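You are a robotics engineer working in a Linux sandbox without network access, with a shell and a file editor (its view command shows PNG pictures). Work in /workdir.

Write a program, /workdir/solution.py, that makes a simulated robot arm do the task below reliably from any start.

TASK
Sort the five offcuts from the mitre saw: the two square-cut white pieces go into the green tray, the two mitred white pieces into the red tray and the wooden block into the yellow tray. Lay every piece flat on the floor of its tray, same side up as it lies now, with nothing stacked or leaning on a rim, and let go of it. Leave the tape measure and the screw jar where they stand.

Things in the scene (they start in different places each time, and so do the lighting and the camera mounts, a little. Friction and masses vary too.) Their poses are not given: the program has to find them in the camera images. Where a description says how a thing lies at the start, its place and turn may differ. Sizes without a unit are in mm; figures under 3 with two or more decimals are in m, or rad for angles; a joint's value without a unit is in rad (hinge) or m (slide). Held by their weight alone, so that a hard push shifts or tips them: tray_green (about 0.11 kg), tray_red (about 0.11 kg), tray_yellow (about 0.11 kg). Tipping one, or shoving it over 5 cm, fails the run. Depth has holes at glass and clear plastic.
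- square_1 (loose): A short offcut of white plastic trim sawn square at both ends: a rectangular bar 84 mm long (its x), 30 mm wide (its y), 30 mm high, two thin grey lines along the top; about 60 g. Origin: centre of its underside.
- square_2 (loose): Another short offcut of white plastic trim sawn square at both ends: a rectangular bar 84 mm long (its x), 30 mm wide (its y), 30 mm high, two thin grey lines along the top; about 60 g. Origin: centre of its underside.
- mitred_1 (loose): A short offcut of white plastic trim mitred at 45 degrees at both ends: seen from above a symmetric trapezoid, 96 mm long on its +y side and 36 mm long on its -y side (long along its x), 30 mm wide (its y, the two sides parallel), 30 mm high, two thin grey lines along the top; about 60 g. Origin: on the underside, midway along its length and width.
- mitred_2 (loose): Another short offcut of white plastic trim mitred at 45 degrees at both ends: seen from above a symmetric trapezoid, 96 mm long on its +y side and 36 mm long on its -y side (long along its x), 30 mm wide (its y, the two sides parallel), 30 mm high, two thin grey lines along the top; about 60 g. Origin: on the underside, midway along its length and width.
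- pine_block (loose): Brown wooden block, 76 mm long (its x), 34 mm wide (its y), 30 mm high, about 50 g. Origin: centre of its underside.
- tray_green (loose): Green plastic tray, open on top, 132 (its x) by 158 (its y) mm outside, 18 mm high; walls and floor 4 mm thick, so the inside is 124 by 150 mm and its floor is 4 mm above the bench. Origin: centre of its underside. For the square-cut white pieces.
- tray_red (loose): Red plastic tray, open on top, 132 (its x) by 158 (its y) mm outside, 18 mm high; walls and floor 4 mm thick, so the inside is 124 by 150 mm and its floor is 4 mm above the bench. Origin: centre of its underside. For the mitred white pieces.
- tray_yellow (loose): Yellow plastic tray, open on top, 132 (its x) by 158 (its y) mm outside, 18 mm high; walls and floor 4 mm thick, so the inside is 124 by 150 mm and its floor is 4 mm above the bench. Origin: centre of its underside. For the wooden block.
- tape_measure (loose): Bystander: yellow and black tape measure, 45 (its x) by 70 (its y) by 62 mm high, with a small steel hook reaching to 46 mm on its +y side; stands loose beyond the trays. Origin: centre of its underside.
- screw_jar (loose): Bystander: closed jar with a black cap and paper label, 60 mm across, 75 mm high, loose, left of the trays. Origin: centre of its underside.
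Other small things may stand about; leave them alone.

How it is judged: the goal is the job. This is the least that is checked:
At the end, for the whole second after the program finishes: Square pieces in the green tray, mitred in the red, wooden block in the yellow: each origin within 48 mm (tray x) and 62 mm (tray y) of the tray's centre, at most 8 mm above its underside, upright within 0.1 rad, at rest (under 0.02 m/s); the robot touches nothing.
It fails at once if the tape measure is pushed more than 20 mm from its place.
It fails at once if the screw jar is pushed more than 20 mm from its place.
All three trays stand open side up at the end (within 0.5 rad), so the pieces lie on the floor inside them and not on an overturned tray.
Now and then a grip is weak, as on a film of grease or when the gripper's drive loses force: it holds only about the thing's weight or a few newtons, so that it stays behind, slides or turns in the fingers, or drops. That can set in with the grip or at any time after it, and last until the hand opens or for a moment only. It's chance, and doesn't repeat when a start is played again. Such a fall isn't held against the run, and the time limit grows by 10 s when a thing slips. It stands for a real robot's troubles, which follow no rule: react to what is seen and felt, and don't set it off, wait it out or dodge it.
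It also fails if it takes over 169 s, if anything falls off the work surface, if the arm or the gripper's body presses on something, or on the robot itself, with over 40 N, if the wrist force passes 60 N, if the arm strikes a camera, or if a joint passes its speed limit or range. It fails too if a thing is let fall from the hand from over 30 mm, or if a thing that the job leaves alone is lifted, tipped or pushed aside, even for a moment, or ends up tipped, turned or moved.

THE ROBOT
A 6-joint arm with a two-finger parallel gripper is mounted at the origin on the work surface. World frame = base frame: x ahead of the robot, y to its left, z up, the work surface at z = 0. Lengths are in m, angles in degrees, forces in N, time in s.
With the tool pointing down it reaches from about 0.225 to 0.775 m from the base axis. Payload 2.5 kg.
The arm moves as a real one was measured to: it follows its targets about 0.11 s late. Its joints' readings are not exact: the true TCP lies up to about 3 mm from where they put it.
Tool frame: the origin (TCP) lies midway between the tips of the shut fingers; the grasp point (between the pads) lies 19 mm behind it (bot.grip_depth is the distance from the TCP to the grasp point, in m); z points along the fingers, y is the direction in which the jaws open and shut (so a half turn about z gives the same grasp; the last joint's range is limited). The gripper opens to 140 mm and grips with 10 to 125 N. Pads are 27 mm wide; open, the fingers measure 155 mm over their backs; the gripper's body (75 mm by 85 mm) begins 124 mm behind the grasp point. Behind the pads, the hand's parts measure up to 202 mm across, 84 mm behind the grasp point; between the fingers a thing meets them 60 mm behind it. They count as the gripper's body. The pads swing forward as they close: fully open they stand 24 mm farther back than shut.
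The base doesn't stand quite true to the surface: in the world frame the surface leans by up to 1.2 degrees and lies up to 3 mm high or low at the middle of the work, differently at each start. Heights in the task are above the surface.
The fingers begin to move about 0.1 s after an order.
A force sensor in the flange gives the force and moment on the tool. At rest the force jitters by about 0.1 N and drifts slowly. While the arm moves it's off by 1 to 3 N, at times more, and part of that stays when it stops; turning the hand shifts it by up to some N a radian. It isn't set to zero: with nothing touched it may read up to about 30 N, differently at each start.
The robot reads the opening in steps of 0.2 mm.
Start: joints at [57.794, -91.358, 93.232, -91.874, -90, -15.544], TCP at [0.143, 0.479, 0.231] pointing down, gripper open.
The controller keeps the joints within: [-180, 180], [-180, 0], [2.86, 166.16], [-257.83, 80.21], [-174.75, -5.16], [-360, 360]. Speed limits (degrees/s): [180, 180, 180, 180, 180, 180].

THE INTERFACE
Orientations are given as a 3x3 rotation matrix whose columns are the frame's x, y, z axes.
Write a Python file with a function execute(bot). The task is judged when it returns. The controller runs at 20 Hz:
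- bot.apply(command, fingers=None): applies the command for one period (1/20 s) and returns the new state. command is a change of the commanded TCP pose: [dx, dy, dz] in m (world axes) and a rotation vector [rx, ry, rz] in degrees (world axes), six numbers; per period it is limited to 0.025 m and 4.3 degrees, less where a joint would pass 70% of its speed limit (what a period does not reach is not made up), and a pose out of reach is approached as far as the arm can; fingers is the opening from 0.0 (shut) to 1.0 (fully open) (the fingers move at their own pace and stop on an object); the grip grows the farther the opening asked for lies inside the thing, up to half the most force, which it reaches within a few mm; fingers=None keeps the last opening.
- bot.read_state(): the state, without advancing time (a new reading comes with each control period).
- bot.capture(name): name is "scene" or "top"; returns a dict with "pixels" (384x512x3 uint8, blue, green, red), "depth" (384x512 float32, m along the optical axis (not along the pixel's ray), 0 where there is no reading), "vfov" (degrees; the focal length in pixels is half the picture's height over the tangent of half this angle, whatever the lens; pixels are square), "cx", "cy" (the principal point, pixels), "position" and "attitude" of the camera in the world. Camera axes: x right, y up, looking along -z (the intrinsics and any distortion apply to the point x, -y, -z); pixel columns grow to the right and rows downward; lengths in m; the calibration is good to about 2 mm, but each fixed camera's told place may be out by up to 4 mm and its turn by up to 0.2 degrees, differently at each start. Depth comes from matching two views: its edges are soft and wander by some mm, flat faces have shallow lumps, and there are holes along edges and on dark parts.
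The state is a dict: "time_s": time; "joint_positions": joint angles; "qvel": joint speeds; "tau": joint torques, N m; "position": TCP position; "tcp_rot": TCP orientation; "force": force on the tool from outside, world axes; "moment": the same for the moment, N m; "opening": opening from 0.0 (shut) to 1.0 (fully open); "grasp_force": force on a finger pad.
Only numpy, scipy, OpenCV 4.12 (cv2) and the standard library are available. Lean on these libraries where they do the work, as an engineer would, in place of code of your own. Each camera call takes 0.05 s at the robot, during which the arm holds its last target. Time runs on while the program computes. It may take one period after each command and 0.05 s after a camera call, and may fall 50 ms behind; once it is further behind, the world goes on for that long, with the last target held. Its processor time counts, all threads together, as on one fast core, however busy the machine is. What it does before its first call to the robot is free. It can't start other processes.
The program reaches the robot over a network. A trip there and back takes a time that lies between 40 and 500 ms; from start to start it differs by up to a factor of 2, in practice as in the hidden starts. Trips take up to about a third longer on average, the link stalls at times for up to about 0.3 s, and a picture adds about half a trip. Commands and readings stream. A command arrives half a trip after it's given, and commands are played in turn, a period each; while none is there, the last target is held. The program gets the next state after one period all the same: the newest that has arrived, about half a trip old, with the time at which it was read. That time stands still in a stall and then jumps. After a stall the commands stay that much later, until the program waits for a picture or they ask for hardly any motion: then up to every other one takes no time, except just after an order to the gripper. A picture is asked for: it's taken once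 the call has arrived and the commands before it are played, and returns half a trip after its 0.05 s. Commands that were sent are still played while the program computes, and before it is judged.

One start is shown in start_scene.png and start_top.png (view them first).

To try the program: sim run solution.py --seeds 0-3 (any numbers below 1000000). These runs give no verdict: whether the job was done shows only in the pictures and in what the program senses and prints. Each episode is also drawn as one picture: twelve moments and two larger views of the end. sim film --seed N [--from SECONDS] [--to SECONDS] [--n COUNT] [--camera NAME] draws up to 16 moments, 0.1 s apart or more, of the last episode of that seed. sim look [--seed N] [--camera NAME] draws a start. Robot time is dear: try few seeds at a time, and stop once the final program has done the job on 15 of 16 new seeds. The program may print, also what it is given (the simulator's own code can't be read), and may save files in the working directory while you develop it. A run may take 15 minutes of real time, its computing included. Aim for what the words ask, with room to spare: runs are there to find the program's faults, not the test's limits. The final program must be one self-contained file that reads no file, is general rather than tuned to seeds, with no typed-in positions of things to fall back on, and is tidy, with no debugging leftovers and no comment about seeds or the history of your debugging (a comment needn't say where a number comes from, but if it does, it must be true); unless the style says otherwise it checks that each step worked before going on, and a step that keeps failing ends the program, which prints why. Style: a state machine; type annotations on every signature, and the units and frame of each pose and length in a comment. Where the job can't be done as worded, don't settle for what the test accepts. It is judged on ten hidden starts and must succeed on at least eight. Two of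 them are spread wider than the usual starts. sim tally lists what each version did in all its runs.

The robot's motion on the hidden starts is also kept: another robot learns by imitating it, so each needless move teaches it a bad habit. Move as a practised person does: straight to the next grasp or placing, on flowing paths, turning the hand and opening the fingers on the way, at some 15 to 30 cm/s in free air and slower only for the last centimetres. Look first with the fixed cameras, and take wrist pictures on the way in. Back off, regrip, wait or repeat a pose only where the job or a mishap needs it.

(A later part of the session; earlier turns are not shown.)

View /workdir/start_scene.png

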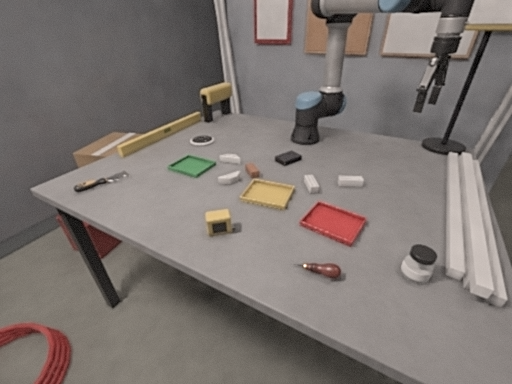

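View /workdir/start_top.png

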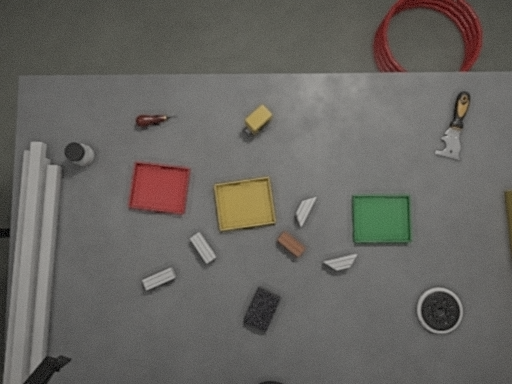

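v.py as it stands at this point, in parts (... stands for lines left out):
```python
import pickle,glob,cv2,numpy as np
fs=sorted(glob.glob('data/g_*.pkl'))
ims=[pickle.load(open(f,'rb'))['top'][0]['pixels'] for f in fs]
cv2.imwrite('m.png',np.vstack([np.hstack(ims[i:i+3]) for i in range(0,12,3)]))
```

```bash
cd /workdir; cat > ik.py <<'E'
import numpy as np
from scipy.spatial.transform import Rotation as R
from scipy.optimize import least_squares
np.set_printoptions(precision=0,suppress=True,linewidth=200)
d=[.1625,0,0,.1333,.0997,.0996];a=[0,-.425,-.3922,0,0,0];al=[np.pi/2,0,0,np.pi/2,-np.pi/2,0]
def fk(q,L):
    T=np.diag([-1.,-1,1,1])
    for i in range(6):
        c,s,ca,sa=np.cos(q[i]),np.sin(q[i]),np.cos(al[i]),np.sin(al[i])
        T=T@np.array([[c,-s*ca,s*sa,a[i]*c],[s,c*ca,-c*sa,a[i]*s],[0,sa,ca,d[i]],[0,0,0,1]])
    return T[:3,3]+L*T[:3,2],T[:3,:3]
q0=np.radians([57.794,-91.358,93.232,-91.874,-90,-15.544]);p,M=fk(q0,0);L=p[2]-.2312;print(p.tolist(),L)
off=M.T@np.array([[.2867,.958,0],[.958,-.2867,0],[0,0,-1]])
def ik(p,Rm,q):
    f=lambda q:np.r_[fk(q,L)[0]-p,.3*R.from_matrix(fk(q,L)[1]@off@Rm.T).as_rotvec()]
    return least_squares(f,q).x
for r in(.38,.5,.62):
  for dirn in(-135,-110,-90,-65,65,90,110,135):  # lean direction from the outward radial
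    yaw=np.radians(dirn-90);q=q0.copy();q[0]=-.3;q[5]=-.3-yaw;Q=[]
    for th in np.radians(np.arange(0,61,5)):
        q=ik(np.array([r,0,.025]),R.from_euler('xz',[np.pi-th,yaw]).as_matrix(),q);Q.append(np.degrees(q))
    Q=np.array(Q);print(r,dirn,Q[-1],'max rate ratio',round(np.abs(np.diff(Q,axis=0)).max()/5,2))
E
python3 ik.py
```

```text
[0.14389537823763016, 0.47855921065109314, 0.47495504787200304] 0.24375504787200306
0.38 -135 [-81. -99. 153. -98. -45. 125.] max rate ratio 1.59
0.38 -110 [-65. -81. 133. -91. -52. 117.] max rate ratio 1.1
0.38 -90 [-54. -71. 118. -82. -59. 110.] max rate ratio 0.91
0.38 -65 [-42. -61. 101. -72. -70. 102.] max rate ratio 0.86
0.38 65 [  15.  -62.  104.  -85. -132.   59.] max rate ratio 1.07
0.38 90 [  22.  -70.  123. -110. -143.   39.] max rate ratio 1.27
0.38 110 [  25.  -74.  141. -147. -150.   11.] max rate ratio 1.13
0.38 135 [  22.  -59.  159. -224. -143.  -41.] max rate ratio 2.32
0.5 -135 [ -58.  -81.  145. -132.  -32.  156.] max rate ratio 1.44
0.5 -110 [-51. -71. 121. -98. -42. 130.] max rate ratio 1.18
0.5 -90 [-44. -61. 102. -81. -51. 117.] max rate ratio 0.97
0.5 -65 [-35. -49.  81. -65. -64. 106.] max rate ratio 1.02
0.5 65 [  12.  -50.   84.  -78. -134.   56.] max rate ratio 1.21
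0.5 90 [  17.  -60.  107. -110. -146.   32.] max rate ratio 1.16
0.5 110 [  19.  -64.  126. -154. -150.   -2.] max rate ratio 1.06
0.5 135 [  14.  -58.  143. -217. -138.  -50.] max rate ratio 1.99
0.62 -135 [ -44.  -66.  131. -157.  -30.  182.] max rate ratio 1.05
0.62 -110 [ -41.  -60.  105. -103.  -36.  142.] max rate ratio 1.17
0.62 -90 [-37. -49.  83. -77. -46. 124.] max rate ratio 1.13
0.62 -65 [-30. -34.  52. -54. -60. 110.] max rate ratio 1.27
0.62 65 [  10.  -36.   57.  -66. -135.   55.] max rate ratio 1.38
0.62 90 [  14.  -49.   88. -106. -147.   27.] max rate ratio 1.03
0.62 110 [  15.  -54.  109. -153. -150.   -9.] max rate ratio 1.04
0.62 135 [  10.  -53.  126. -208. -135.  -54.] max rate ratio 1.79
```

```bash
cd /workdir; cp solution.py v1.py; cat > solution.py <<'E'
"""Sort five offcuts into three trays.

The top camera finds trays and pieces. Each piece is gripped across its parallel
sides, carried on a low arch and set down by feel. A piece that slips is looked
for and taken up again, and tipped back first if it has rolled onto another side.

Units: metres, radians, newtons and seconds, unless a comment says otherwise.
Frames:
  world  the robot's base frame.
  bench  the world frame leaned and lifted so that the work surface is z = 0.
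         Poses and points are in this frame unless marked "world" or "own".
  own    a thing's frame: origin at its centre, x along its yaw, y to the left.
A thing's pose is (x, y, yaw). A hand pose is (x, y, z, yaw): the TCP, with the
fingers pointing down and the jaws closing along the hand's own y.
"""
from __future__ import annotations

import enum
from collections import Counter
from dataclasses import dataclass, replace
from typing import Any, Callable

import cv2
import numpy as np
from scipy import ndimage
from scipy.spatial.transform import Rotation

Array = np.ndarray
Reading = dict[str, Any]


# ------------------------------------------------------------------- geometry

def rectangle(length: float, width: float) -> Array:
    """Anticlockwise corners (m, own frame) of a rectangle whose length lies along x."""
    return np.array([[1, 1], [-1, 1], [-1, -1], [1, -1]]) * [length / 2, width / 2]


def turn(angle: float) -> Array:
    """Plane rotation matrix for an angle (rad)."""
    c, s = np.cos(angle), np.sin(angle)
    return np.array([[c, -s], [s, c]])


def placed(points: Array, pose: Array) -> Array:
    """Own-frame points (m) of a thing at a pose, in the bench frame."""
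    return points @ turn(pose[2]).T + pose[:2]


def local(points: Array, pose: Array) -> Array:
    """Bench points (m) in the own frame of a thing at a pose."""
    return (points[..., :2] - pose[:2]) @ turn(pose[2])


def apart(a: Array, b: Array) -> float:
    """Distance (m) between two poses or points, seen from above."""
    return float(np.linalg.norm(a[:2] - b[:2]))


def around(points: Array, centre: Array, radius: float) -> Array:
    """The bench points within a radius (m) of a place, seen from above."""
    return points[np.linalg.norm(points[:, :2] - centre[:2], axis=1) < radius]


def at_height(points: Array, z: float) -> Array:
    """Plane points (m) with a height z (m) added."""
    return np.c_[points, np.full(len(points), z)]


def trace(outline: Array, step: float) -> tuple[Array, Array]:
    """Points about a step (m) apart along an anticlockwise outline, and their outward normals."""
    points, normals = [], []
    for a, b in zip(outline, np.roll(outline, -1, axis=0)):
        length = np.linalg.norm(b - a)
        n = max(1, round(length / step))
        points.append(a + np.outer((np.arange(n) + 0.5) / n, b - a))
        normals.append(np.tile([b[1] - a[1], a[0] - b[0]], (n, 1)) / length)
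    return np.vstack(points), np.vstack(normals)


def box_distance(own: Array, half_x: Array | float, half_y: Array | float) -> Array:
    """Signed distance (m) of own-frame points from a centred rectangle with these half sides (m)."""
    dx, dy = np.abs(own[:, 0]) - half_x, np.abs(own[:, 1]) - half_y
    return np.hypot(np.maximum(dx, 0), np.maximum(dy, 0)) + np.minimum(np.maximum(dx, dy), 0)


# ----------------------------------------------------------------- the things

@dataclass(frozen=True, eq=False)
class Kind:
    name: str
    outline: Array  # m, own frame: the top face, anticlockwise
    width: float    # m, across the gripped sides
    white: bool
    tray: str
    count: int


SQUARE = Kind("square piece", rectangle(0.084, 0.030), 0.030, True, "green", 2)
MITRED = Kind("mitred piece", np.array([[0.048, 0.015], [-0.048, 0.015], [-0.018, -0.015], [0.018, -0.015]]),
              0.030, True, "red", 2)
BLOCK = Kind("wooden block", rectangle(0.076, 0.034), 0.034, False, "yellow", 1)
KINDS = (SQUARE, MITRED, BLOCK)
MITRED_ON_SIDE = rectangle(0.096, 0.030)  # m, own frame: the outline from above
PIECE_HEIGHT = 0.030                      # m
LINE_OFFSET = 0.0065                      # m, own y of the grey lines on a white piece's top
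TRAY_OUTSIDE = np.array([0.132, 0.158])   # m, own x and y
TRAY_INSIDE = np.array([0.124, 0.150])    # m, own x and y
TRAY_RIM, TRAY_FLOOR = 0.018, 0.004       # m above the bench
TRAY_HUES = {"red": 0.0, "yellow": 50.0, "green": 132.0}  # degrees on the colour wheel
SLOT_OFFSET = 0.029                       # m, tray's own y of two pieces side by side


@dataclass(eq=False)
class Piece:
    kind: Kind
    outline: Array      # m, own frame: as seen from above
    pose: Array         # (x, y, yaw) of the top face's centre
    top: float          # m, height of the top face's centre
    slope: float = 0.0  # rise per run along own x
    match: float = 1.0  # 0..1, how well the outline fits the picture
    lined: bool = True  # the grey lines face up
    flat: bool = True   # lies on the bench or a tray's floor, neither leaning nor stacked
    fell_at: Array | None = None  # (x, y) it would have rolled away from, while the side up is in doubt

    def edge(self) -> Array:
        """Bench points (m) around the top face."""
        points = np.vstack([trace(self.outline, 0.004)[0], self.outline])
        return np.c_[placed(points, self.pose), self.top + points[:, 0] * self.slope]


def rim(tray: Array) -> Array:
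    """Bench points (m) on both edges of the rim of a tray at a pose."""
    points = np.vstack([trace(rectangle(*size), 0.004)[0] for size in (TRAY_OUTSIDE, TRAY_INSIDE)])
    return at_height(placed(points, tray), TRAY_RIM)


def wall_gaps(piece: Piece, tray: Array) -> Array:
    """For each point of a piece's edge, how far (m) it lies inside the walls of a tray at a pose."""
    return -box_distance(local(piece.edge(), tray), *TRAY_INSIDE / 2)


def lies_in(piece: Piece, tray: Array) -> bool:
    """Whether a piece is within the walls of a tray at a pose, as far as the camera can tell."""
    return bool(wall_gaps(piece, tray).min() > -0.004)


def settle(piece: Piece, trays: list[Array]) -> None:
    """Decide whether a piece lies flat, and if so replace its measured height by the known one."""
    floor = TRAY_FLOOR if any(lies_in(piece, tray) for tray in trays) else 0.0
    rims = local(np.vstack([rim(tray) for tray in trays]), piece.pose)
    touches_rim = box_distance(rims, *piece.outline.max(axis=0)).min() < 0.002
    excess = piece.top - PIECE_HEIGHT - floor
    piece.flat = (excess < 0.0025 and abs(piece.slope) < 0.14) if touches_rim else excess < 0.006
    if piece.flat:
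        piece.top, piece.slope = floor + PIECE_HEIGHT, 0.0


# ------------------------------------------------------------------ the robot

PERIOD = 0.05                             # s
STROKE = 0.140                            # m, jaws fully open
PAD_WIDTH, PAD_THICKNESS = 0.027, 0.0075  # m
FINGER_LENGTH = 0.040                     # m behind the tips, where the linkage starts to bulge
LINKAGE_BULGE = 0.035                     # m, at most, beyond a finger's back
WRIST_BACK, WRIST_SIDE = 0.100, 0.133     # m, from the tool's axis to the end of the forearm
REACH = (0.23, 0.79)                      # m from the base axis
YAW_LIMIT = np.radians(200)               # rad, keeps the last joint inside its range

GRIP_DEPTH, SHALLOW_DEPTH = 0.020, 0.010  # m, from a piece's top down to the finger tips
SQUEEZE = 0.0013                          # m inside a piece's width: so light that it slides in a bump
RELEASE_GAP = 0.014                       # m beyond a piece's width, on letting go
TIP_ANGLE = np.radians(60)                # rad, past the balance point of a piece on its long edge

SPEED, CARRY_SPEED = 0.29, 0.23           # m/s
NEAR_SPEED, TOUCH_SPEED = 0.10, 0.007     # m/s, for the last centimetres and the last millimetres
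ACCELERATION = 0.9                        # m/s^2
TURN_RATE, JOINT_RATE = np.radians([75, 105])  # rad/s
TOUCH_FORCE, BUMP_FORCE = 3.5, 12.0       # N
FIRM_GRIP = 7.0                           # N on a pad
MOST_TRIES = 5                            # failures of one step before giving up
TIME_BUDGET = 155.0                       # s, after which no piece is taken up


# ----------------------------------------------------------------- perception

def focal_length(shot: Reading) -> float:
    """In pixels."""
    return shot["depth"].shape[0] / 2 / np.tan(np.radians(shot["vfov"]) / 2)


def depth_points(shot: Reading, depth: Array) -> Array:
    """A point (m, world frame) for each pixel of a depth picture (m)."""
    rows, cols = np.indices(depth.shape, dtype=np.float32)
    focal = focal_length(shot)
    rays = np.dstack([(cols - shot["cx"]) / focal, (shot["cy"] - rows) / focal, -np.ones_like(rows)])
    return (rays * depth[..., None]) @ np.asarray(shot["attitude"]).T + shot["position"]


def fit_plane(points: Array, bands: tuple[float, ...]) -> Array:
    """(a, b, c) of z = a x + b y + c, refitted to the points within each band (m) in turn."""
    basis = np.c_[points[:, :2], np.ones(len(points))]
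    plane = np.linalg.lstsq(basis, points[:, 2], rcond=None)[0]
    for band in bands:
        near = np.abs(points[:, 2] - basis @ plane) < band
        plane = np.linalg.lstsq(basis[near], points[near, 2], rcond=None)[0]
    return plane


@dataclass
class Bench:
    axes: Array         # the bench frame's axes as columns, world frame
    origin: Array       # m, world frame
    seen_origin: Array  # m, world frame: the origin as the top camera reports it


def measure_bench(shot: Reading) -> Bench:
    """The bench frame, from the plane in front of the robot."""
    points = depth_points(shot, shot["depth"])[::3, ::3].reshape(-1, 3)
    middle = np.array([np.mean(REACH), 0.0, 0.0])  # m, world frame
    a, b, c = fit_plane(points[(np.abs(points - middle) < [0.33, 0.5, 0.03]).all(axis=1)], (0.010, 0.005, 0.004))
    axes = Rotation.align_vectors([[-a, -b, 1.0]], [[0.0, 0.0, 1.0]])[0].as_matrix()
    # The camera's height is less sure than the bench's, so only part of the seen offset is believed.
    seen = c + a * middle[0]
    believed = np.clip(0.35 * seen, -0.003, 0.003)
    return Bench(axes, np.array([0.0, 0.0, c - seen + believed]), np.array([0.0, 0.0, c]))


class View:
    """A picture from the top camera, in the bench frame."""

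    def __init__(self, shot: Reading, bench: Bench) -> None:
        colour = shot["pixels"].astype(np.float32)
        self.log_colour = np.log(colour + 8)
        self.whiteness = self.log_colour.min(axis=2)
        self.hue, self.saturation, self.value = cv2.split(
            cv2.cvtColor(cv2.GaussianBlur(colour, (0, 0), 0.8) / 255, cv2.COLOR_BGR2HSV))
        # A hole takes the nearest depth around it, so that things are not seen too small.
        far = 9.0  # m
        depth = cv2.medianBlur(np.where(shot["depth"] > 0, shot["depth"], far).astype(np.float32), 3)
        depth = np.where(depth < far, depth, cv2.erode(depth, np.ones((5, 5), np.uint8)))
        self.points = (depth_points(shot, depth) - bench.seen_origin) @ bench.axes  # m, per pixel
        self.height = self.points[..., 2].astype(np.float32)                        # m, per pixel
        self.eye = (shot["position"] - bench.seen_origin) @ bench.axes              # m
        self.axes = bench.axes.T @ shot["attitude"]
        self.focal, self.centre = focal_length(shot), np.array([shot["cx"], shot["cy"]])
        self.robot = cv2.dilate((self.height > 0.11).astype(np.uint8), np.ones((7, 7), np.uint8))
        self.usable = (self.robot == 0) & (self.height > -0.02)
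        self.usable &= np.hypot(self.points[..., 0], self.points[..., 1]) < REACH[1] + 0.15

    def sample(self, image: Array, points: Array) -> Array:
        """An image's values where a 2-D array of bench points (m) appears."""
        seen = (points - self.eye) @ self.axes
        pixels = self.centre + self.focal * seen[..., :2] / seen[..., 2:] * [-1, 1]
        return cv2.remap(image, pixels.astype(np.float32), None, cv2.INTER_LINEAR, borderMode=cv2.BORDER_REPLICATE)

    def sample_at(self, image: Array, points: Array, poses: Array) -> Array:
        """An image's values at own-frame points (x, y, height; m), one row for each pose."""
        c, s = np.cos(poses[:, 2:]), np.sin(poses[:, 2:])
        x, y, z = points.T
        return self.sample(image, np.dstack([poses[:, :1] + c * x - s * y, poses[:, 1:2] + s * x + c * y,
                                             np.broadcast_to(z, (len(poses), len(z)))]))

    def contrast(self, image: Array, edge: Array, normals: Array, poses: Array, gap: float) -> Array:
        """How much higher an image is a gap (m) inside an own-frame edge than outside, per pose and point."""
        step = at_height(normals * gap, 0.0)
        return self.sample_at(image, edge - step, poses) - self.sample_at(image, edge + step, poses)

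    def hides(self, points: Array) -> bool:
        """Whether the robot covers any of some bench points (m)."""
        return bool(self.sample(self.robot, points[None]).any())

    def covers(self, piece: Piece) -> bool:
        """Whether the robot, or something lying on it, may keep a piece from being seen."""
        heights = self.sample_at(self.height, at_height(trace(piece.outline * 0.6, 0.004)[0], piece.top), piece.pose[None])
        return self.hides(piece.edge()) or (heights > piece.top + 0.010).mean() > 0.1


def blobs(mask: Array, least: int, most: int) -> list[Array]:
    """Masks of the connected regions whose pixel count lies in a range, largest first."""
    _, labels, stats, _ = cv2.connectedComponentsWithStats(mask.astype(np.uint8), connectivity=4)
    areas = stats[:, cv2.CC_STAT_AREA]
    return [labels == i for i in np.argsort(-areas) if i and least <= areas[i] <= most]


def climb(score: Callable[[Array], Array], pose: Array, shift: float, twist: float) -> Array:
    """The best pose near a guess, on shrinking grids whose first steps are shift (m) and twist (rad)."""
    grid = np.mgrid[-2:3, -2:3, -2:3].reshape(3, -1).T * [shift, shift, twist]
    for scale in (1.0, 0.5, 0.2):
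        poses = pose + grid * scale
        pose = poses[np.argmax(score(poses))]
    return pose


def find_tray(view: View, hue: float) -> Array | None:
    """Pose of the tray of a hue (degrees), or None if it is not in full view."""
    off_hue = np.abs((view.hue - hue + 180) % 360 - 180)
    tint = view.saturation * np.clip((30 - off_hue) / 12, 0, 1)
    chroma = tint * view.value  # unlike saturation, this does not spread into shadows
    edge, normals = trace(rectangle(*TRAY_OUTSIDE), 0.006)
    for blob in blobs((tint > 0.22) & view.usable & (view.height < 0.022), 700, 5000):
        (x, y), sides, angle = cv2.minAreaRect(view.points[blob][:, :2].astype(np.float32))
        if np.abs(np.sort(sides) - TRAY_OUTSIDE).max() > 0.05:
            continue
        fits = []
        for yaw in np.radians([angle, angle + 90]):
            guess = np.array([x, y, yaw])
            # A wall that faces the camera ends at its foot in the picture, any other at its rim.
            facing = ((local(view.eye, guess) - edge) * normals).sum(axis=1) > 0
            outline = np.c_[edge, np.where(facing, 0.0, TRAY_RIM)]
            pose = climb(lambda p: view.contrast(tint, outline, normals, p, 0.008).mean(axis=1), guess, 0.006, 0.05)
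            pose = climb(lambda p: view.contrast(chroma, outline, normals, p, 0.004).mean(axis=1), pose, 0.001, 0.01)
            fits.append(((view.contrast(tint, outline, normals, pose[None], 0.005) > 0.08).mean(), pose))
        share, pose = max(fits, key=lambda fit: fit[0])
        if share > 0.7:
            return pose
    return None


def shows_lines(view: View, pose: Array, top: float) -> bool:
    """Whether the face at a pose and height (m) bears the two grey lines."""
    def brightness(y: float) -> float:
        strip = np.linspace([-0.018, y, top], [0.018, y, top], 15)
        return float(view.sample_at(view.whiteness, strip, pose[None]).mean())

    return max(brightness(y) - (brightness(y - LINE_OFFSET) + brightness(y + LINE_OFFSET)) / 2
               for y in (-0.001, 0.0, 0.001)) > 0.035


def fit_piece(view: View, kind: Kind, outline: Array, likeness: Array, points: Array) -> Piece:
    """The best fit of an outline (m, own frame) to an image that is high on the piece, among raised points (m)."""
    top = float(np.percentile(points[:, 2], 65))
    edge, normals = trace(outline, 0.006)
    edge = at_height(edge, top)
    inside = edge[::3] * [0.6, 0.6, 1.0]
    raised = (view.height > top - 0.015).astype(np.float32)

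    def support(poses: Array, gap: float) -> Array:
        contrast = view.contrast(likeness, edge, normals, poses, gap)
        return np.tanh(contrast / 0.2).mean(axis=1) * view.sample_at(raised, inside, poses).mean(axis=1)

    spots = np.unique(np.round(points[:, :2] / 0.007), axis=0) * 0.007
    symmetric = np.allclose(outline[:2], -outline[2:])
    yaws = np.radians(np.arange(0, 180 if symmetric else 360, 12))
    poses = np.c_[np.repeat(spots, len(yaws), axis=0), np.tile(yaws, len(spots))]
    pose = climb(lambda p: support(p, 0.003), poses[np.argmax(support(poses, 0.005))], 0.002, 0.06)
    pose = climb(lambda p: view.contrast(likeness, edge, normals, p, 0.002).clip(-0.4, 0.4).mean(axis=1),
                 pose, 0.0006, 0.015)

    own = local(points, pose)
    core = (np.abs(own) < [0.032, 0.010]).all(axis=1)
    if core.sum() < 30:
        return Piece(kind, outline, pose, top, match=0.0)
    slope, _, top = fit_plane(np.c_[own[core], points[core, 2]], (0.006,))
    return Piece(kind, outline, pose, top, slope, float(support(pose[None], 0.004)[0]),
                 lined=kind.white and shows_lines(view, pose, top))


def fit_white(view: View, points: Array) -> Piece:
    """The white piece that best explains some raised bench points (m)."""
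    best = max((fit_piece(view, kind, kind.outline, view.whiteness, points) for kind in (SQUARE, MITRED)),
               key=lambda fit: fit.match)
    if best.lined:
        return best
    return max(best, fit_piece(view, MITRED, MITRED_ON_SIDE, view.whiteness, points), key=lambda fit: fit.match)


def fit_block(view: View, blob: Array, points: Array) -> Piece:
    """The block, with the colour of a blob of pixels, that best explains some raised bench points (m)."""
    likeness = -np.linalg.norm(view.log_colour - np.median(view.log_colour[blob], axis=0), axis=2)
    return fit_piece(view, BLOCK, BLOCK.outline, likeness, points)


def find_pieces(view: View) -> list[Piece]:
    """Everything in full view that looks like an offcut, best match first."""
    raised = view.usable & (view.height > 0.019) & (view.height < 0.070)
    bench_value = np.median(view.value[view.usable & (np.abs(view.height) < 0.005)])
    white = raised & (view.saturation < 0.22) & (view.value > 0.75 * bench_value)
    brown = raised & (view.saturation > 0.22) & (np.abs(view.hue - 22) < 14)
    found = []
    for mask in (white, brown):
        for blob in blobs(mask, 80, 1100):
            points = view.points[blob]
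            while len(points) >= 80:  # pieces that touch share a blob
                piece = fit_white(view, points) if mask is white else fit_block(view, blob, points)
                if piece.match < (0.55 if mask is white else 0.35):
                    break
                found.append(piece)
                points = points[(np.abs(local(points, piece.pose)) > [0.050, 0.020]).any(axis=1)]
    return sorted((piece for piece in found if not view.hides(piece.edge())), key=lambda piece: -piece.match)


def recognise(view: View, known: list[Piece], stray: Piece | None) -> list[Piece]:
    """The pieces now, from a view, the pieces' last known places, and the one that is unaccounted for."""
    pieces, unseen = [], list(known)
    for piece in find_pieces(view):
        same = [old for old in unseen if old.kind.white == piece.kind.white
                and apart(old.pose, piece.pose) < 0.02 and abs(old.top - piece.top) < 0.015]
        if same:
            unseen.remove(same[0])
        old = same[0] if same else stray
        if old is not None and old.kind.white == piece.kind.white:
            piece.fell_at = old.fell_at
            if not piece.lined:  # on its side, either white kind looks like a bar
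                piece.kind = old.kind
        pieces.append(piece)
    pieces += [old for old in unseen if view.covers(old)]
    return [piece for kind in KINDS for piece in [p for p in pieces if p.kind is kind][:kind.count]]


def find_clutter(view: View, pieces: list[Piece], trays: list[Array]) -> Array:
    """Bench points (m) on everything that is neither offcut, tray nor robot."""
    standing = (view.usable & (view.height > 0.009)).astype(np.uint8)
    points = view.points[cv2.morphologyEx(standing, cv2.MORPH_OPEN, np.ones((3, 3), np.uint8)) > 0]
    for piece in pieces:
        outside = (np.abs(local(points, piece.pose)) > [0.058, 0.030]).any(axis=1)
        points = points[outside | (points[:, 2] > piece.top + 0.012)]
    for tray in trays:
        outside = (np.abs(local(points, tray)) > TRAY_OUTSIDE / 2 + 0.012).any(axis=1)
        points = points[outside | (points[:, 2] > TRAY_RIM + 0.008)]
    return points


# ------------------------------------------------------------------- planning
# "Obstacles" are bench points (m) on the tops of the things that stand about.

def hand_clearance(obstacles: Array, hand: Array, opening: float) -> float:
    """Least sideways gap (m) between the obstacles and the hand at a pose and opening (m)."""
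    above_tips = obstacles[:, 2] - hand[2] + 0.003
    bulge = np.clip(above_tips - FINGER_LENGTH, 0, LINKAGE_BULGE)
    gaps = box_distance(local(obstacles, hand[[0, 1, 3]]), PAD_WIDTH / 2 + bulge / 4,
                        opening / 2 + PAD_THICKNESS + bulge)
    return float(gaps[above_tips > 0].min(initial=1.0))


def nearest_yaw(yaw: float, now: float) -> float:
    """The yaw (rad) a whole number of half turns away that is quickest to reach."""
    yaw += np.pi * round((now - yaw) / np.pi)
    return yaw - np.pi * np.sign(yaw) if abs(yaw) > YAW_LIMIT else yaw


def travel_time(hand: Array, pose: Array) -> float:
    """Rough cost (s) of moving from a hand pose to another, or to a thing's pose."""
    return apart(hand, pose) / SPEED + 0.5 * abs(pose[-1] - hand[-1]) / TURN_RATE


@dataclass
class Grasp:
    piece: Piece
    hand: Array     # hand pose
    opening: float  # m, jaws on the way down
    margin: float   # m, room for error on either side of each finger

    @property
    def hang(self) -> float:
        """How far (m) the piece's underside lies below the TCP."""
        return self.hand[2] - (self.piece.top - PIECE_HEIGHT)

    @property
    def offset(self) -> Array:
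        """From the piece's centre to the TCP (m, hand's own frame)."""
        return -local(self.piece.pose, self.hand[[0, 1, 3]])


def plan_grasp(piece: Piece, obstacles: Array, yaw_now: float) -> Grasp:
    """The grasp across a piece with most room for the fingers; central and deep where there is enough."""
    obstacles = around(obstacles, piece.pose, 0.14)
    yaw = nearest_yaw(piece.pose[2], yaw_now)
    leeway = np.abs(piece.kind.outline[:, 0]).min() / 2
    may_need_tipping = piece.fell_at is not None and piece.flat  # for that the fingers must keep off the bench
    options = []
    for along in np.linspace(-leeway, leeway, 5):
        for depth in (SHALLOW_DEPTH, 0.008) if may_need_tipping else (GRIP_DEPTH, 0.015, 0.011, 0.008):
            hand = np.r_[placed(np.array([along, 0.0]), piece.pose), piece.top - depth, yaw]
            for gap in (0.018, 0.014, 0.011, 0.008, 0.005, 0.003):
                opening = piece.kind.width + 2 * gap
                margin = min(gap, hand_clearance(obstacles, hand, opening))
                merit = min(margin, 0.009) + 0.05 * margin - 0.15 * abs(along) + 0.3 * depth
                options.append((merit, Grasp(piece, hand, opening, margin)))
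    return max(options, key=lambda option: option[0])[1]


def plan_tray_spot(kind: Kind, tray: Array, obstacles: Array, hand: Array) -> Array | None:
    """Pose for a piece in the tray at a pose, with room for the fingers; None if there is none."""
    obstacles = around(obstacles, tray, 0.17)

    def room(pose: Array) -> float:
        beside = box_distance(local(obstacles, pose), *kind.outline.max(axis=0)).min()
        fingers = np.r_[pose[:2], TRAY_FLOOR + PIECE_HEIGHT - GRIP_DEPTH, pose[2]]
        return min(beside, hand_clearance(obstacles, fingers, kind.width + RELEASE_GAP))

    def poses(places: list[tuple[float, float, float]]) -> list[Array]:
        return [np.r_[placed(np.array([x, y]), tray), nearest_yaw(tray[2] + yaw, hand[3])] for x, y, yaw in places]

    slots = ([(0.0, -SLOT_OFFSET, 0.0), (0.0, SLOT_OFFSET, 0.0)] if kind.count == 2
             else [(0.0, 0.0, 0.0), (0.0, 0.0, np.pi / 2)])
    free = [pose for pose in poses(slots) if room(pose) > 0.010]
    if free:
        return min(free, key=lambda pose: travel_time(hand, pose))
    best = max(poses([(0.0, y, 0.0) for y in np.linspace(-0.044, 0.044, 45)]
                     + [(x, 0.0, np.pi / 2) for x in np.linspace(-0.032, 0.032, 33)]), key=room)
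    return best if room(best) > 0.006 else None


def plan_bench_spot(obstacles: Array, hand: Array, side: float) -> Array | None:
    """The nearest pose on the open bench where the hand can lean to a side (+1 its left, -1 its right)."""
    # The arm leans best about an axis that points roughly away from its base.
    options = [np.r_[r * turn(bearing)[:, 0], nearest_yaw(bearing + skew, hand[3]) + half_turn]
               for r in np.arange(0.38, 0.63, 0.03) for bearing in np.radians(np.arange(-48, 49, 4))
               for skew in (-0.35, 0.0, 0.35) for half_turn in (-np.pi, 0.0, np.pi)]
    for pose in sorted(options, key=lambda option: travel_time(hand, option)):
        along, out = (local(obstacles, pose) * [1, side]).T
        beneath = (np.abs(along) < np.interp(out, [0.15, 0.30], [0.075, 0.14])) & (out > -0.05) & (out < 0.45)
        headroom = np.interp(out, [0.14, 0.40], [0.0, 0.10])
        if abs(pose[2]) < YAW_LIMIT and not (beneath & (obstacles[:, 2] > headroom)).any():
            return pose
    return None


def plan_lookout(hand: Array, eye: Array, targets: Array, radius: float) -> Array:
    """The nearest hand pose that leaves a radius (m) around each target (x, y) in view of the camera at eye (m)."""
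    z = 0.14
    options = []
    for r in np.linspace(0.28, 0.58, 11):
        # Balls (ahead, left, height, radius; m), in the plane of the arm, that cover hand, wrist and forearm.
        ahead = np.sqrt(r ** 2 - WRIST_SIDE ** 2)
        balls = np.array([(ahead, WRIST_SIDE, z + up, size) for up, size in ((0, 0.04), (0.1, 0.07), (0.25, 0.05), (0.42, 0.05))]
                         + [(ahead - WRIST_BACK, left, z + 0.4, 0.07) for left in (WRIST_SIDE, WRIST_SIDE / 2)]
                         + [(along, -0.01, z + 0.42, 0.07) for along in np.linspace(0.0, ahead - WRIST_BACK, 6)])
        scale = eye[2] / (eye[2] - balls[:, 2])
        for bearing in np.radians(np.linspace(-75, 75, 31)):
            centres = balls[:, :2] @ turn(bearing - np.arcsin(WRIST_SIDE / r)).T
            shadows = eye[:2] + (centres - eye[:2]) * scale[:, None]
            gap = (np.linalg.norm(shadows - targets[:, None], axis=2) - balls[:, 3] * scale).min()
            pose = np.r_[r * turn(bearing)[:, 0], z, hand[3]]
            options.append((travel_time(hand, pose) + 50 * max(0.0, radius - gap), pose))
    return min(options, key=lambda option: option[0])[1]


def safe_height(obstacles: Array, a: Array, b: Array, hang: float) -> float:
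    """TCP height (m) at which the hand, and a load that hangs below it (m), just clears the way from a to b."""
    way = b[:2] - a[:2]
    share = np.clip((obstacles[:, :2] - a[:2]) @ way / max(way @ way, 1e-9), 0, 1)
    off = np.linalg.norm(obstacles[:, :2] - a[:2] - np.outer(share, way), axis=1)
    under_fingers = obstacles[off < 0.066, 2].max(initial=0.0) + hang
    under_linkage = obstacles[off < 0.100, 2].max(initial=0.0) - FINGER_LENGTH
    return float(max(under_fingers, under_linkage))


def plan_path(start: Array, end: Array, obstacles: Array, hang: float) -> Array:
    """Closely spaced hand poses on an arch: up out of the clutter, across while turning, and down."""
    bend = 0.09  # m, the most that a corner is rounded off along the way across
    ahead = (end - start) * min(0.5, bend / max(apart(start, end), 1e-9))
    # Below these two heights (m) the path is upright; an end that is high already needs no such leg.
    leave = max(safe_height(obstacles, start, start + ahead, hang) + 0.008, start[2] + 0.010)
    arrive = max(safe_height(obstacles, end, end - ahead, hang) + 0.008, end[2] + 0.015)
    rises, sinks = start[2] < 0.12, end[2] < 0.12
    cruise = max(safe_height(obstacles, start, end, hang) + 0.020,
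                 leave + 0.014 if rises else 0.10, arrive + 0.014 if sinks else 0.10)
    top_start = np.r_[start[:2], cruise if rises else start[2]]
    top_end = np.r_[end[:2], cruise if sinks else end[2]]
    across = (top_end - top_start) * min(0.5, bend / max(np.linalg.norm(top_end - top_start), 1e-9))

    def rounded(a: Array, corner: Array, b: Array) -> Array:
        t = np.linspace(0, 1, 60)[:, None]
        return (1 - t) ** 2 * a + 2 * t * (1 - t) * corner + t ** 2 * b

    knots = np.vstack([start[:3],
                       rounded(np.r_[start[:2], leave], top_start, top_start + across) if rises else start[:3],
                       rounded(top_end - across, top_end, np.r_[end[:2], arrive]) if sinks else end[:3],
                       end[:3]])
    length = np.r_[0, np.cumsum(np.linalg.norm(np.diff(knots, axis=0), axis=1))]
    s = np.linspace(0, length[-1], max(5, int(length[-1] / 0.002)))
    path = np.column_stack([np.interp(s, length, column) for column in knots.T]
                           + [np.interp(s, length[[1, -2]], [start[3], end[3]])])
    path[:, :2] *= np.maximum(1.0, REACH[0] / np.hypot(path[:, :1], path[:, 1:2]))  # keep off the base
    return path


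def pace(path: Array, top_speed: float) -> Array:
    """One hand pose per period along a path at up to a speed (m/s), slowing for bends, turns and a low end."""
    steps = np.linalg.norm(np.diff(path[:, :3], axis=0), axis=1) + 1e-9
    s = np.r_[0, np.cumsum(steps)]
    rate = np.gradient(path, s, axis=0)
    curvature = np.linalg.norm(np.gradient(rate[:, :3], s, axis=0), axis=1)
    base_rate = np.gradient(np.arctan2(path[:, 1], path[:, 0]) - np.arcsin(WRIST_SIDE / np.hypot(path[:, 0], path[:, 1])), s)
    near_end = (s[-1] - s < 0.025) & (path[-1, 2] < 0.1)
    limit = 1 / np.max([1 / np.where(near_end, NEAR_SPEED, top_speed), np.sqrt(curvature / (1.5 * ACCELERATION)),
                        np.abs(rate[:, 3]) / TURN_RATE, np.abs(base_rate) / JOINT_RATE,
                        np.abs(base_rate - rate[:, 3]) / JOINT_RATE], axis=0)
    limit[[0, -1]] = 0.0
    speed = np.sqrt((limit ** 2 + 2 * ACCELERATION * np.abs(s[:, None] - s)).min(axis=1))
    times = np.r_[0, np.cumsum(2 * steps / (speed[1:] + speed[:-1]))]
    ticks = np.linspace(0, times[-1], int(np.ceil(times[-1] / PERIOD)) + 1)
    poses = np.column_stack([np.interp(ticks, times, column) for column in path.T])
    return ndimage.convolve1d(np.vstack([poses, poses[-1]]), [0.25, 0.5, 0.25], axis=0, mode="nearest")[1:]


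# -------------------------------------------------------------------- the arm

class Arm:
    """Streams hand poses, given in the bench frame, to the robot."""

    def __init__(self, bot: Any, bench: Bench) -> None:
        self.bot, self.bench = bot, bench
        self.state: Reading = bot.read_state()
        self.sent_position = np.array(self.state["position"])             # m, world frame
        self.sent_rotation = Rotation.from_matrix(self.state["tcp_rot"])  # world frame
        heading = bench.axes.T @ self.state["tcp_rot"][:, 0]
        self.pose = np.r_[self.position, np.arctan2(heading[1], heading[0])]  # last hand pose ordered
        self.step = np.zeros(4)  # its change in the last period
        self.lean = 0.0          # rad about the hand's own x; positive brings the wrist over to its left

    @property
    def position(self) -> Array:
        """Measured TCP (m, bench frame)."""
        return (self.state["position"] - self.bench.origin) @ self.bench.axes

    @property
    def opening(self) -> float:
        """Measured gap between the pads (m)."""
        return self.state["opening"] * STROKE

    @property
    def grip(self) -> float:
        """Force on a finger pad (N)."""
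        return self.state["grasp_force"]

    @property
    def push(self) -> float:
        """Upward force on the tool (N), including the sensor's offset."""
        return float(self.state["force"] @ self.bench.axes[:, 2])

    def send(self, pose: Array, opening: float | None = None) -> None:
        """Order a hand pose, and a jaw opening (m) if given, for one period."""
        position = self.bench.origin + self.bench.axes @ pose[:3]
        rotation = Rotation.from_matrix(self.bench.axes) * Rotation.from_euler("xz", [np.pi - self.lean, pose[3]])
        twist = (rotation * self.sent_rotation.inv()).as_rotvec(degrees=True)
        twist *= min(1.0, 4.2 / max(np.linalg.norm(twist), 1e-9))  # the controller's limit for a period
        self.state = self.bot.apply(np.r_[position - self.sent_position, twist],
                                    None if opening is None else opening / STROKE)
        self.sent_position = position
        self.sent_rotation = Rotation.from_rotvec(twist, degrees=True) * self.sent_rotation
        self.pose, self.step = pose, pose - self.pose

    def glide(self, shift: Array, lean: float, duration: float) -> None:
        """Shift the TCP (m, bench frame) and take on a lean (rad), smoothly over a duration (s)."""
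        start, start_lean = self.pose, self.lean
        for share in (1 - np.cos(np.linspace(0, np.pi, round(duration / PERIOD) + 1)[1:])) / 2:
            self.lean = (1 - share) * start_lean + share * lean
            self.send(start + share * np.r_[shift, 0.0])

    def recoil(self, opening: float) -> None:
        """Break off a move: open the jaws (m), run out sideways and take back any descent still under way."""
        rise = max(0.0, self.position[2] - self.pose[2])
        for share in (0.7, 0.6, 0.4):
            up = min(rise, 0.012)
            rise -= up
            self.send(self.pose + self.step * [share, share, 0.0, share] + [0.0, 0.0, up, 0.0], opening)

    def hold_until(self, done: Callable[[], bool], timeout: float) -> bool:
        """Stand still until a condition holds; False if it does not within a timeout (s)."""
        for _ in range(round(timeout / PERIOD)):
            if done():
                return True
            self.send(self.pose)
        return done()


# ---------------------------------------------------------- the state machine

class State(enum.Enum):
    LOOK = enum.auto()      # find trays and pieces with the top camera
    CHOOSE = enum.auto()    # decide on the next piece and its grasp
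    REACH = enum.auto()     # bring the open fingers around it
    GRIP = enum.auto()      # check that it is held, and decide where it goes
    CARRY = enum.auto()     # to just above that spot
    TIP = enum.auto()       # lean a piece that lies on the wrong side past its balance
    SET_DOWN = enum.auto()  # feel for the floor
    RELEASE = enum.auto()   # let go
    WITHDRAW = enum.auto()  # out of the camera's way
    DONE = enum.auto()


class GiveUp(Exception):
    """The job cannot be finished; the message says why."""


@dataclass
class Transfer:
    """Where the piece in hand is going, and how it has fared."""
    spot: Array        # the piece's pose there
    floor: float       # m, TCP height at which it should touch down
    home: bool         # in its tray, not on the bench
    lean: float = 0.0  # rad, of the hand on letting go
    unsure: bool = False      # it may hang lower or askew in the fingers
    free_push: float = 0.0    # N, the force sensor's reading with nothing touched


class Sorter:
    def __init__(self, bot: Any) -> None:
        self.bot = bot
        self.shot: Reading | None = bot.capture("top")  # taken but not yet looked at
        self.bench = measure_bench(self.shot)
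        self.arm = Arm(bot, self.bench)
        self.eye = np.zeros(3)                 # m, the top camera
        self.trays: dict[str, Array] = {}      # poses by colour
        self.clutter: Array | None = None      # bench points (m) on the things to be left alone
        self.waiting: list[Piece] = []         # still to be moved
        self.laid: list[Piece] = []            # in their trays
        self.stray: Piece | None = None        # unaccounted for; its pose is a guess
        self.confirmed = False                 # all were in the last picture, and none was touched since
        self.grasp: Grasp | None = None
        self.transfer: Transfer | None = None
        self.width = 0.0                       # m, of the piece between the pads
        self.failures: Counter[str] = Counter()

    def run(self) -> None:
        handlers = {State.LOOK: self.look, State.CHOOSE: self.choose, State.REACH: self.reach,
                    State.GRIP: self.grip, State.CARRY: self.carry, State.TIP: self.tip,
                    State.SET_DOWN: self.set_down, State.RELEASE: self.release, State.WITHDRAW: self.withdraw}
        state = State.LOOK
        while state is not State.DONE:
            state = handlers[state]()

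    # Helpers

    def fail(self, step: str, why: str) -> None:
        """Note that a step has failed; give up when it keeps failing."""
        self.failures[step] += 1
        if self.failures[step] >= MOST_TRIES:
            raise GiveUp(f"{why}, {MOST_TRIES} times")
        print(f"{self.arm.state['time_s']:.1f} s: {why}")

    def go_and_see(self, why: str, place: Array, fell_at: Array | None) -> State:
        """The piece in question must be looked for near a place (x, y); it may have rolled away from fell_at."""
        piece = self.grasp.piece
        self.stray = replace(piece, pose=np.r_[place[:2], self.arm.pose[3]], fell_at=fell_at)
        self.fail(f"{piece.kind.name} {why}", f"a {piece.kind.name} {why}")
        return State.WITHDRAW

    def dropped(self, velocity: Array) -> State:
        """React to the loss of the piece from a hand that moved at a velocity (m/s, x and y)."""
        landing = self.arm.position[:2] + velocity * 0.06  # s, about the time of the fall
        stayed_behind = apart(landing, self.grasp.hand) < 0.005
        self.arm.recoil(self.width + RELEASE_GAP)
        return self.go_and_see("slipped out of the fingers", landing, self.grasp.piece.fell_at if stayed_behind else landing)

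    def obstacles(self, but: Piece | None = None) -> Array:
        """Bench points (m) on everything that stands about, but for one piece."""
        return np.vstack([self.clutter] + [rim(tray) for tray in self.trays.values()]
                         + [piece.edge() for piece in self.waiting + self.laid if piece is not but])

    def empty(self) -> bool:
        """Whether the jaws have closed to their order on nothing."""
        return self.arm.grip < 0.5 and self.arm.opening < self.width - SQUEEZE + 0.0005

    def held(self) -> bool:
        """Wait for the jaws to close; True if they stop at the piece's width."""
        arm = self.arm
        arm.hold_until(lambda: self.empty() or (arm.grip > FIRM_GRIP and arm.opening < self.width + 0.002), 1.2)
        return not self.empty() and arm.opening < self.width + 0.004

    def sort_out(self, pieces: list[Piece]) -> None:
        """Split pieces into those that lie as they should and those that must be moved."""
        self.waiting, self.laid = [], []
        for piece in pieces:
            settle(piece, list(self.trays.values()))
            if piece.flat and piece.lined:
                piece.fell_at = None
            good = piece.flat and piece.fell_at is None and lies_in(piece, self.trays[piece.kind.tray])
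            (self.laid if good else self.waiting).append(piece)
        for piece in list(self.laid):  # one that fell into its tray may leave no room for its fellow
            tray = self.trays[piece.kind.tray]
            if (any(other.kind is piece.kind for other in self.waiting)
                    and plan_tray_spot(piece.kind, tray, np.vstack([rim(tray), piece.edge()]), self.arm.pose) is None):
                self.laid.remove(piece)
                self.waiting.append(piece)

    # States

    def look(self) -> State:
        view = View(self.shot or self.bot.capture("top"), self.bench)
        self.shot, self.eye = None, view.eye
        for colour, hue in TRAY_HUES.items():
            if colour not in self.trays or not view.hides(rim(self.trays[colour])):
                pose = find_tray(view, hue)
                if pose is not None:
                    self.trays[colour] = pose
        known = self.waiting + self.laid
        pieces = recognise(view, known, self.stray)
        missing = [f"the {colour} tray" for colour in TRAY_HUES if colour not in self.trays]
        missing += [f"a {kind.name}" for kind in KINDS if sum(piece.kind is kind for piece in pieces) < kind.count]
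        if missing:
            self.fail("look", "cannot make out " + " or ".join(missing))
            return State.LOOK if self.clutter is None else State.WITHDRAW
        if self.clutter is None:
            self.clutter = find_clutter(view, pieces, list(self.trays.values()))
        self.sort_out(pieces)
        self.stray, self.confirmed = None, not any(piece in known for piece in pieces)
        if self.waiting or self.confirmed:
            self.failures["look"] = 0
        else:
            self.fail("look", "cannot see all the pieces in their trays")
        return State.CHOOSE

    def choose(self) -> State:
        if not self.waiting:
            return State.DONE if self.confirmed else State.WITHDRAW
        if self.arm.state["time_s"] > TIME_BUDGET:
            raise GiveUp("out of time")

        def cost(grasp: Grasp) -> float:
            """In seconds: near ones first, but hemmed-in ones last, and early any that blocks a tray."""
            blocks = any(wall_gaps(grasp.piece, tray).max() > 0 for tray in self.trays.values())
            return travel_time(self.arm.pose, grasp.hand) + 1000 * max(0.0, 0.010 - grasp.margin) - 5 * blocks

        grasps = [plan_grasp(piece, self.obstacles(but=piece), self.arm.pose[3]) for piece in self.waiting]
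        grasps = [grasp for grasp in grasps if grasp.margin > 0 and REACH[0] < np.hypot(*grasp.hand[:2]) < REACH[1]]
        if not grasps:
            raise GiveUp(f"a {self.waiting[0].kind.name} is out of reach or leaves no room for the fingers")
        self.grasp = min(grasps, key=cost)
        return State.REACH

    def reach(self) -> State:
        arm, grasp = self.arm, self.grasp
        start = arm.pose
        poses = pace(plan_path(start, grasp.hand, self.obstacles(), 0.0), SPEED)
        self.waiting.remove(grasp.piece)
        self.confirmed, self.width = False, grasp.piece.kind.width
        pushes = [arm.push]
        for i, pose in enumerate(poses):
            if i >= len(poses) - 2:  # the fingers start late, so they are ordered shut as the hand settles
                arm.send(pose, self.width - SQUEEZE)
            else:
                arm.send(pose, grasp.opening if np.linalg.norm(pose[:3] - start[:3]) > 0.03 else None)
            pushes.append(arm.push)
            if arm.push - np.median(pushes[-15:]) > BUMP_FORCE:
                arm.recoil(grasp.opening)
                return self.go_and_see("could not be reached without a bump", grasp.hand, grasp.piece.fell_at)
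        return State.GRIP

    def grip(self) -> State:
        arm, grasp, piece = self.arm, self.grasp, self.grasp.piece
        held = self.held()
        wrong_side = piece.kind.white and piece.flat and piece.fell_at is not None
        if piece.kind is BLOCK and self.empty():  # on its side, the block is as wide as it should be high
            self.width, wrong_side = PIECE_HEIGHT, True
            arm.send(arm.pose, self.width - SQUEEZE)
            held = self.held()
        if not held:
            arm.send(arm.pose, grasp.opening)
            arm.hold_until(lambda: arm.opening > grasp.opening - 0.003, 1.0)
            return self.go_and_see("was not gripped", grasp.hand, piece.fell_at)
        if piece.kind is BLOCK and not wrong_side:
            piece.fell_at = None

        obstacles = self.obstacles()
        spot = None if wrong_side else plan_tray_spot(piece.kind, self.trays[piece.kind.tray], obstacles, arm.pose)
        if spot is not None:
            self.transfer = Transfer(spot, TRAY_FLOOR + grasp.hang, home=True, unsure=not piece.flat)
            return State.CARRY
        # To the bench: to be tipped back towards where it fell, or to wait until its tray has room.
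        side = -1.0 if piece.fell_at is not None and local(piece.fell_at, arm.pose[[0, 1, 3]])[1] < 0 else 1.0
        spot = plan_bench_spot(obstacles, arm.pose, side)
        if spot is None:
            arm.send(arm.pose, grasp.opening)
            arm.hold_until(lambda: arm.opening > grasp.opening - 0.003, 1.0)
            raise GiveUp(f"no free place on the bench for a {piece.kind.name}")
        # A piece that leaned is first laid flat, since it cannot be tipped from a grip that is askew.
        lean = side * TIP_ANGLE if wrong_side and piece.flat else 0.0
        floor = grasp.hang * np.cos(lean) + self.width / 2 * abs(np.sin(lean))
        self.transfer = Transfer(spot, floor, home=False, lean=lean, unsure=not piece.flat)
        return State.CARRY

    def carry(self) -> State:
        arm, grasp, transfer = self.arm, self.grasp, self.transfer
        hover = 0.015 if transfer.lean else 0.001  # m above the touchdown
        end = np.r_[placed(grasp.offset, transfer.spot), transfer.floor + hover, transfer.spot[2]]
        hang = grasp.hang + 0.042 * abs(grasp.piece.slope)
        pushes, firmest, last = [arm.push], FIRM_GRIP, arm.position
        for pose in pace(plan_path(arm.pose, end, self.obstacles(), hang), CARRY_SPEED):
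            early = transfer.unsure and pose[2] < transfer.floor + GRIP_DEPTH  # then the floor may come sooner
            if early:
                pose[2] = max(pose[2], min(arm.pose[2], transfer.floor + GRIP_DEPTH))
            arm.send(pose)
            if self.empty():
                return self.dropped(np.clip((arm.position - last)[:2] / PERIOD, -CARRY_SPEED, CARRY_SPEED))
            firmest, last = max(firmest, arm.grip), arm.position
            transfer.unsure |= arm.grip < 0.7 * firmest
            if arm.position[2] > transfer.floor + 0.015:
                pushes.append(arm.push)
            transfer.free_push = float(np.median(pushes[-10:]))
            if apart(pose, end) < 0.001 and (early or arm.push - transfer.free_push > BUMP_FORCE):
                break
        return State.TIP if transfer.lean else State.SET_DOWN

    def tip(self) -> State:
        arm, transfer = self.arm, self.transfer
        hover = 0.012 if transfer.unsure else 0.005  # m above the touchdown
        arm.glide(np.array([0.0, 0.0, transfer.floor + hover - arm.pose[2]]), transfer.lean, 1.6)
        transfer.free_push = arm.push
        return State.SET_DOWN

    def set_down(self) -> State:
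        arm, transfer = self.arm, self.transfer
        speed = 2 * TOUCH_SPEED if transfer.unsure else TOUCH_SPEED
        # In a weak grip the piece gives way before the floor can be felt, so the descent has a limit.
        while arm.push - transfer.free_push < TOUCH_FORCE and arm.pose[2] > transfer.floor - 0.005:
            if self.empty():
                return self.dropped(np.zeros(2))
            arm.send(arm.pose - [0.0, 0.0, speed * PERIOD, 0.0])
        return State.RELEASE

    def release(self) -> State:
        arm, piece, transfer = self.arm, self.grasp.piece, self.transfer
        touched_at = arm.position[2]
        gap = 0.004 if transfer.lean else RELEASE_GAP  # a leaning hand's lower finger opens towards the bench
        eased = np.clip(touched_at - 0.0005, arm.pose[2], arm.pose[2] + 0.003)  # takes back the overshoot
        arm.send(np.r_[arm.pose[:2], eased, arm.pose[3]], self.width + gap)
        while not arm.hold_until(lambda: arm.opening > self.width + gap / 2, 1.5):
            self.fail("release", "the fingers do not open")
        if transfer.lean:  # if it needs another quarter turn, that goes the same way
            onwards = placed(np.array([0.0, np.sign(transfer.lean)]), transfer.spot)
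            return self.go_and_see("lay on the wrong side and was tipped over", transfer.spot, onwards)
        fell_at = None if piece.fell_at is None else placed(local(piece.fell_at, self.grasp.hand[[0, 1, 3]]), transfer.spot)
        if not transfer.home:
            return self.go_and_see("had to be put on the bench first", transfer.spot, fell_at)
        if touched_at > transfer.floor + 0.010:
            return self.go_and_see("touched down above the tray's floor", transfer.spot, fell_at)
        pose = transfer.spot + [0.0, 0.0, piece.pose[2] - self.grasp.hand[3]]
        self.laid.append(Piece(piece.kind, piece.outline, pose, TRAY_FLOOR + PIECE_HEIGHT, lined=piece.lined, fell_at=fell_at))
        return State.CHOOSE

    def withdraw(self) -> State:
        arm, tries = self.arm, self.failures["look"]
        if arm.lean:  # draw the fingers out lengthwise from under the piece, then stand the hand up
            backwards = np.r_[turn(arm.pose[3])[:, 1] * np.sin(arm.lean), np.cos(arm.lean)]
            arm.glide(0.05 * backwards, arm.lean, 0.8)
            arm.glide(np.array([0.0, 0.0, 0.08]), 0.0, 1.4)
        wanted = [self.stray] if self.stray else []
        if tries or not wanted:
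            wanted += self.waiting + self.laid
        end = plan_lookout(arm.pose, self.eye, np.array([piece.pose[:2] for piece in wanted]), 0.10 + 0.04 * tries)
        if np.linalg.norm(end - arm.pose) > 0.01:
            beneath = np.r_[arm.pose[:2], TRAY_RIM + PIECE_HEIGHT]  # a stray may lie right under the hand
            for pose in pace(plan_path(arm.pose, end, np.vstack([self.obstacles(), beneath]), 0.0), SPEED):
                arm.send(pose)
        return State.LOOK


def execute(bot: Any) -> None:
    try:
        Sorter(bot).run()
        print("All five pieces lie in their trays.")
    except GiveUp as reason:
        print(f"Stopped: {reason}.")
E
cat > off.py <<'E'
import pickle,glob,numpy as np,solution as S,time,cv2
cv2.setNumThreads(1)
def line(v,p):
    b=lambda y:float(v.sample_at(v.whiteness,np.linspace([-.018,y,p.top],[.018,y,p.top],15),p.pose[None]).mean())
    return max(b(y)-(b(y-.0065)+b(y+.0065))/2 for y in(-.001,0,.001))
A=[];M=[];B=[]
for f in sorted(glob.glob('data/g_*.pkl')):
  for c in pickle.load(open(f,'rb'))['top'][:2]:
    v=S.View(c,S.measure_bench(c));ps=S.find_pieces(v)
    assert all(S.find_tray(v,h) is not None for h in S.TRAY_HUES.values())
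    if sorted(p.kind.tray for p in ps)!=['green','green','red','red','yellow']:print('BAD',f,[(p.kind.name,p.pose,p.match) for p in ps])
    A+=[line(v,p) for p in ps if p.kind.white];M+=[p.match for p in ps if p.kind.white];B+=[p.match for p in ps if not p.kind.white]
print(np.sort(A)[:6],np.sort(M)[:4],np.sort(B)[:4]);A=[]
for f in sorted(glob.glob('logs/*.pkl')):
    L=pickle.load(open(f,'rb'));b=S.measure_bench(L['pics'][0][2])
    for t,n,c in L['pics'][:8]:
        v=S.View(c,b)
        for p in S.find_pieces(v):
            if p.kind.white:
                l=line(v,p)
                if l<.05:print(f,round(t,1),p.kind.name,p.outline[0],p.pose.round(3),round(p.match,2),round(l,3))
E
python3 off.py
```

```text
[0.04830599 0.05057502 0.05304432 0.05407047 0.05968308 0.06066227] [0.85545218 0.86876756 0.89700401 0.90088719] [0.69649339 0.71009785 0.71279353 0.72659129]
logs/209516806.pkl 26.1 square piece [0.042 0.015] [0.569 0.015 0.012] 1.0 0.045
logs/210021100.pkl 0.1 mitred piece [0.048 0.015] [ 0.513 -0.169  3.716] 0.98 0.048
logs/210021100.pkl 24.7 mitred piece [0.048 0.015] [ 0.515 -0.289 -0.031] 0.99 0.009
logs/210769178.pkl 26.7 mitred piece [0.048 0.015] [0.717 0.082 0.033] 1.0 0.021
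logs/220028827.pkl 27.7 square piece [0.042 0.015] [ 0.643 -0.261 -0.066] 0.97 0.042
logs/221063827.pkl 28.5 square piece [0.042 0.015] [ 0.664 -0.29  -0.034] 0.99 0.043
logs/225017336.pkl 7.1 mitred piece [0.048 0.015] [ 0.656 -0.242  2.905] 1.0 -0.011
logs/225017336.pkl 8.4 mitred piece [0.048 0.015] [ 0.656 -0.242  2.907] 1.0 -0.011
logs/225017336.pkl 8.8 mitred piece [0.048 0.015] [ 0.657 -0.242  2.905] 1.0 -0.01
logs/225017336.pkl 9.3 mitred piece [0.048 0.015] [ 0.657 -0.242  2.905] 1.0 -0.014
logs/225017336.pkl 9.8 mitred piece [0.048 0.015] [ 0.657 -0.242  2.907] 1.0 -0.011
logs/230583564.pkl 7.3 square piece [0.042 0.015] [ 0.644 -0.274  0.04 ] 0.9 -0.001
logs/230583564.pkl 15.3 square piece [0.042 0.015] [ 0.654 -0.299  0.064] 0.87 -0.002
logs/230583564.pkl 25.0 square piece [0.042 0.015] [ 0.654 -0.236  0.244] 0.96 -0.009
logs/230583564.pkl 25.0 square piece [0.042 0.015] [ 0.655 -0.299  0.048] 0.91 -0.007
logs/230583564.pkl 35.7 square piece [0.042 0.015] [0.595 0.016 0.045] 0.87 -0.015
logs/230583564.pkl 36.8 square piece [0.042 0.015] [ 0.653 -0.237  0.248] 0.96 -0.007
logs/230583564.pkl 36.8 square piece [0.042 0.015] [ 0.655 -0.299  0.048] 0.92 -0.006
logs/230583564.pkl 36.8 square piece [0.042 0.015] [0.595 0.017 0.048] 0.87 -0.011
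logs/230583564.pkl 37.2 square piece [0.042 0.015] [ 0.653 -0.236  0.247] 0.96 -0.002
logs/230583564.pkl 37.2 square piece [0.042 0.015] [ 0.655 -0.299  0.049] 0.91 -0.001
logs/230583564.pkl 37.2 square piece [0.042 0.015] [0.598 0.017 0.04 ] 0.84 -0.009
logs/230583564.pkl 37.6 mitred piece [0.048 0.015] [ 0.643 -0.103  0.122] 1.0 0.046
logs/230583564.pkl 37.6 square piece [0.042 0.015] [ 0.653 -0.236  0.241] 0.95 -0.007
logs/230583564.pkl 37.6 square piece [0.042 0.015] [ 0.655 -0.299  0.055] 0.91 -0.012
logs/230583564.pkl 37.6 square piece [0.042 0.015] [0.595 0.017 0.04 ] 0.87 -0.007
logs/230658550.pkl 30.9 square piece [0.042 0.015] [ 0.638 -0.29  -0.042] 0.98 -0.012
logs/230658550.pkl 36.0 square piece [0.042 0.015] [ 0.639 -0.29  -0.049] 0.96 -0.012
logs/230658550.pkl 39.7 square piece [0.042 0.015] [ 0.639 -0.29  -0.052] 1.0 -0.01
logs/230658550.pkl 43.4 square piece [0.042 0.015] [ 0.64  -0.291 -0.052] 1.0 -0.011
```

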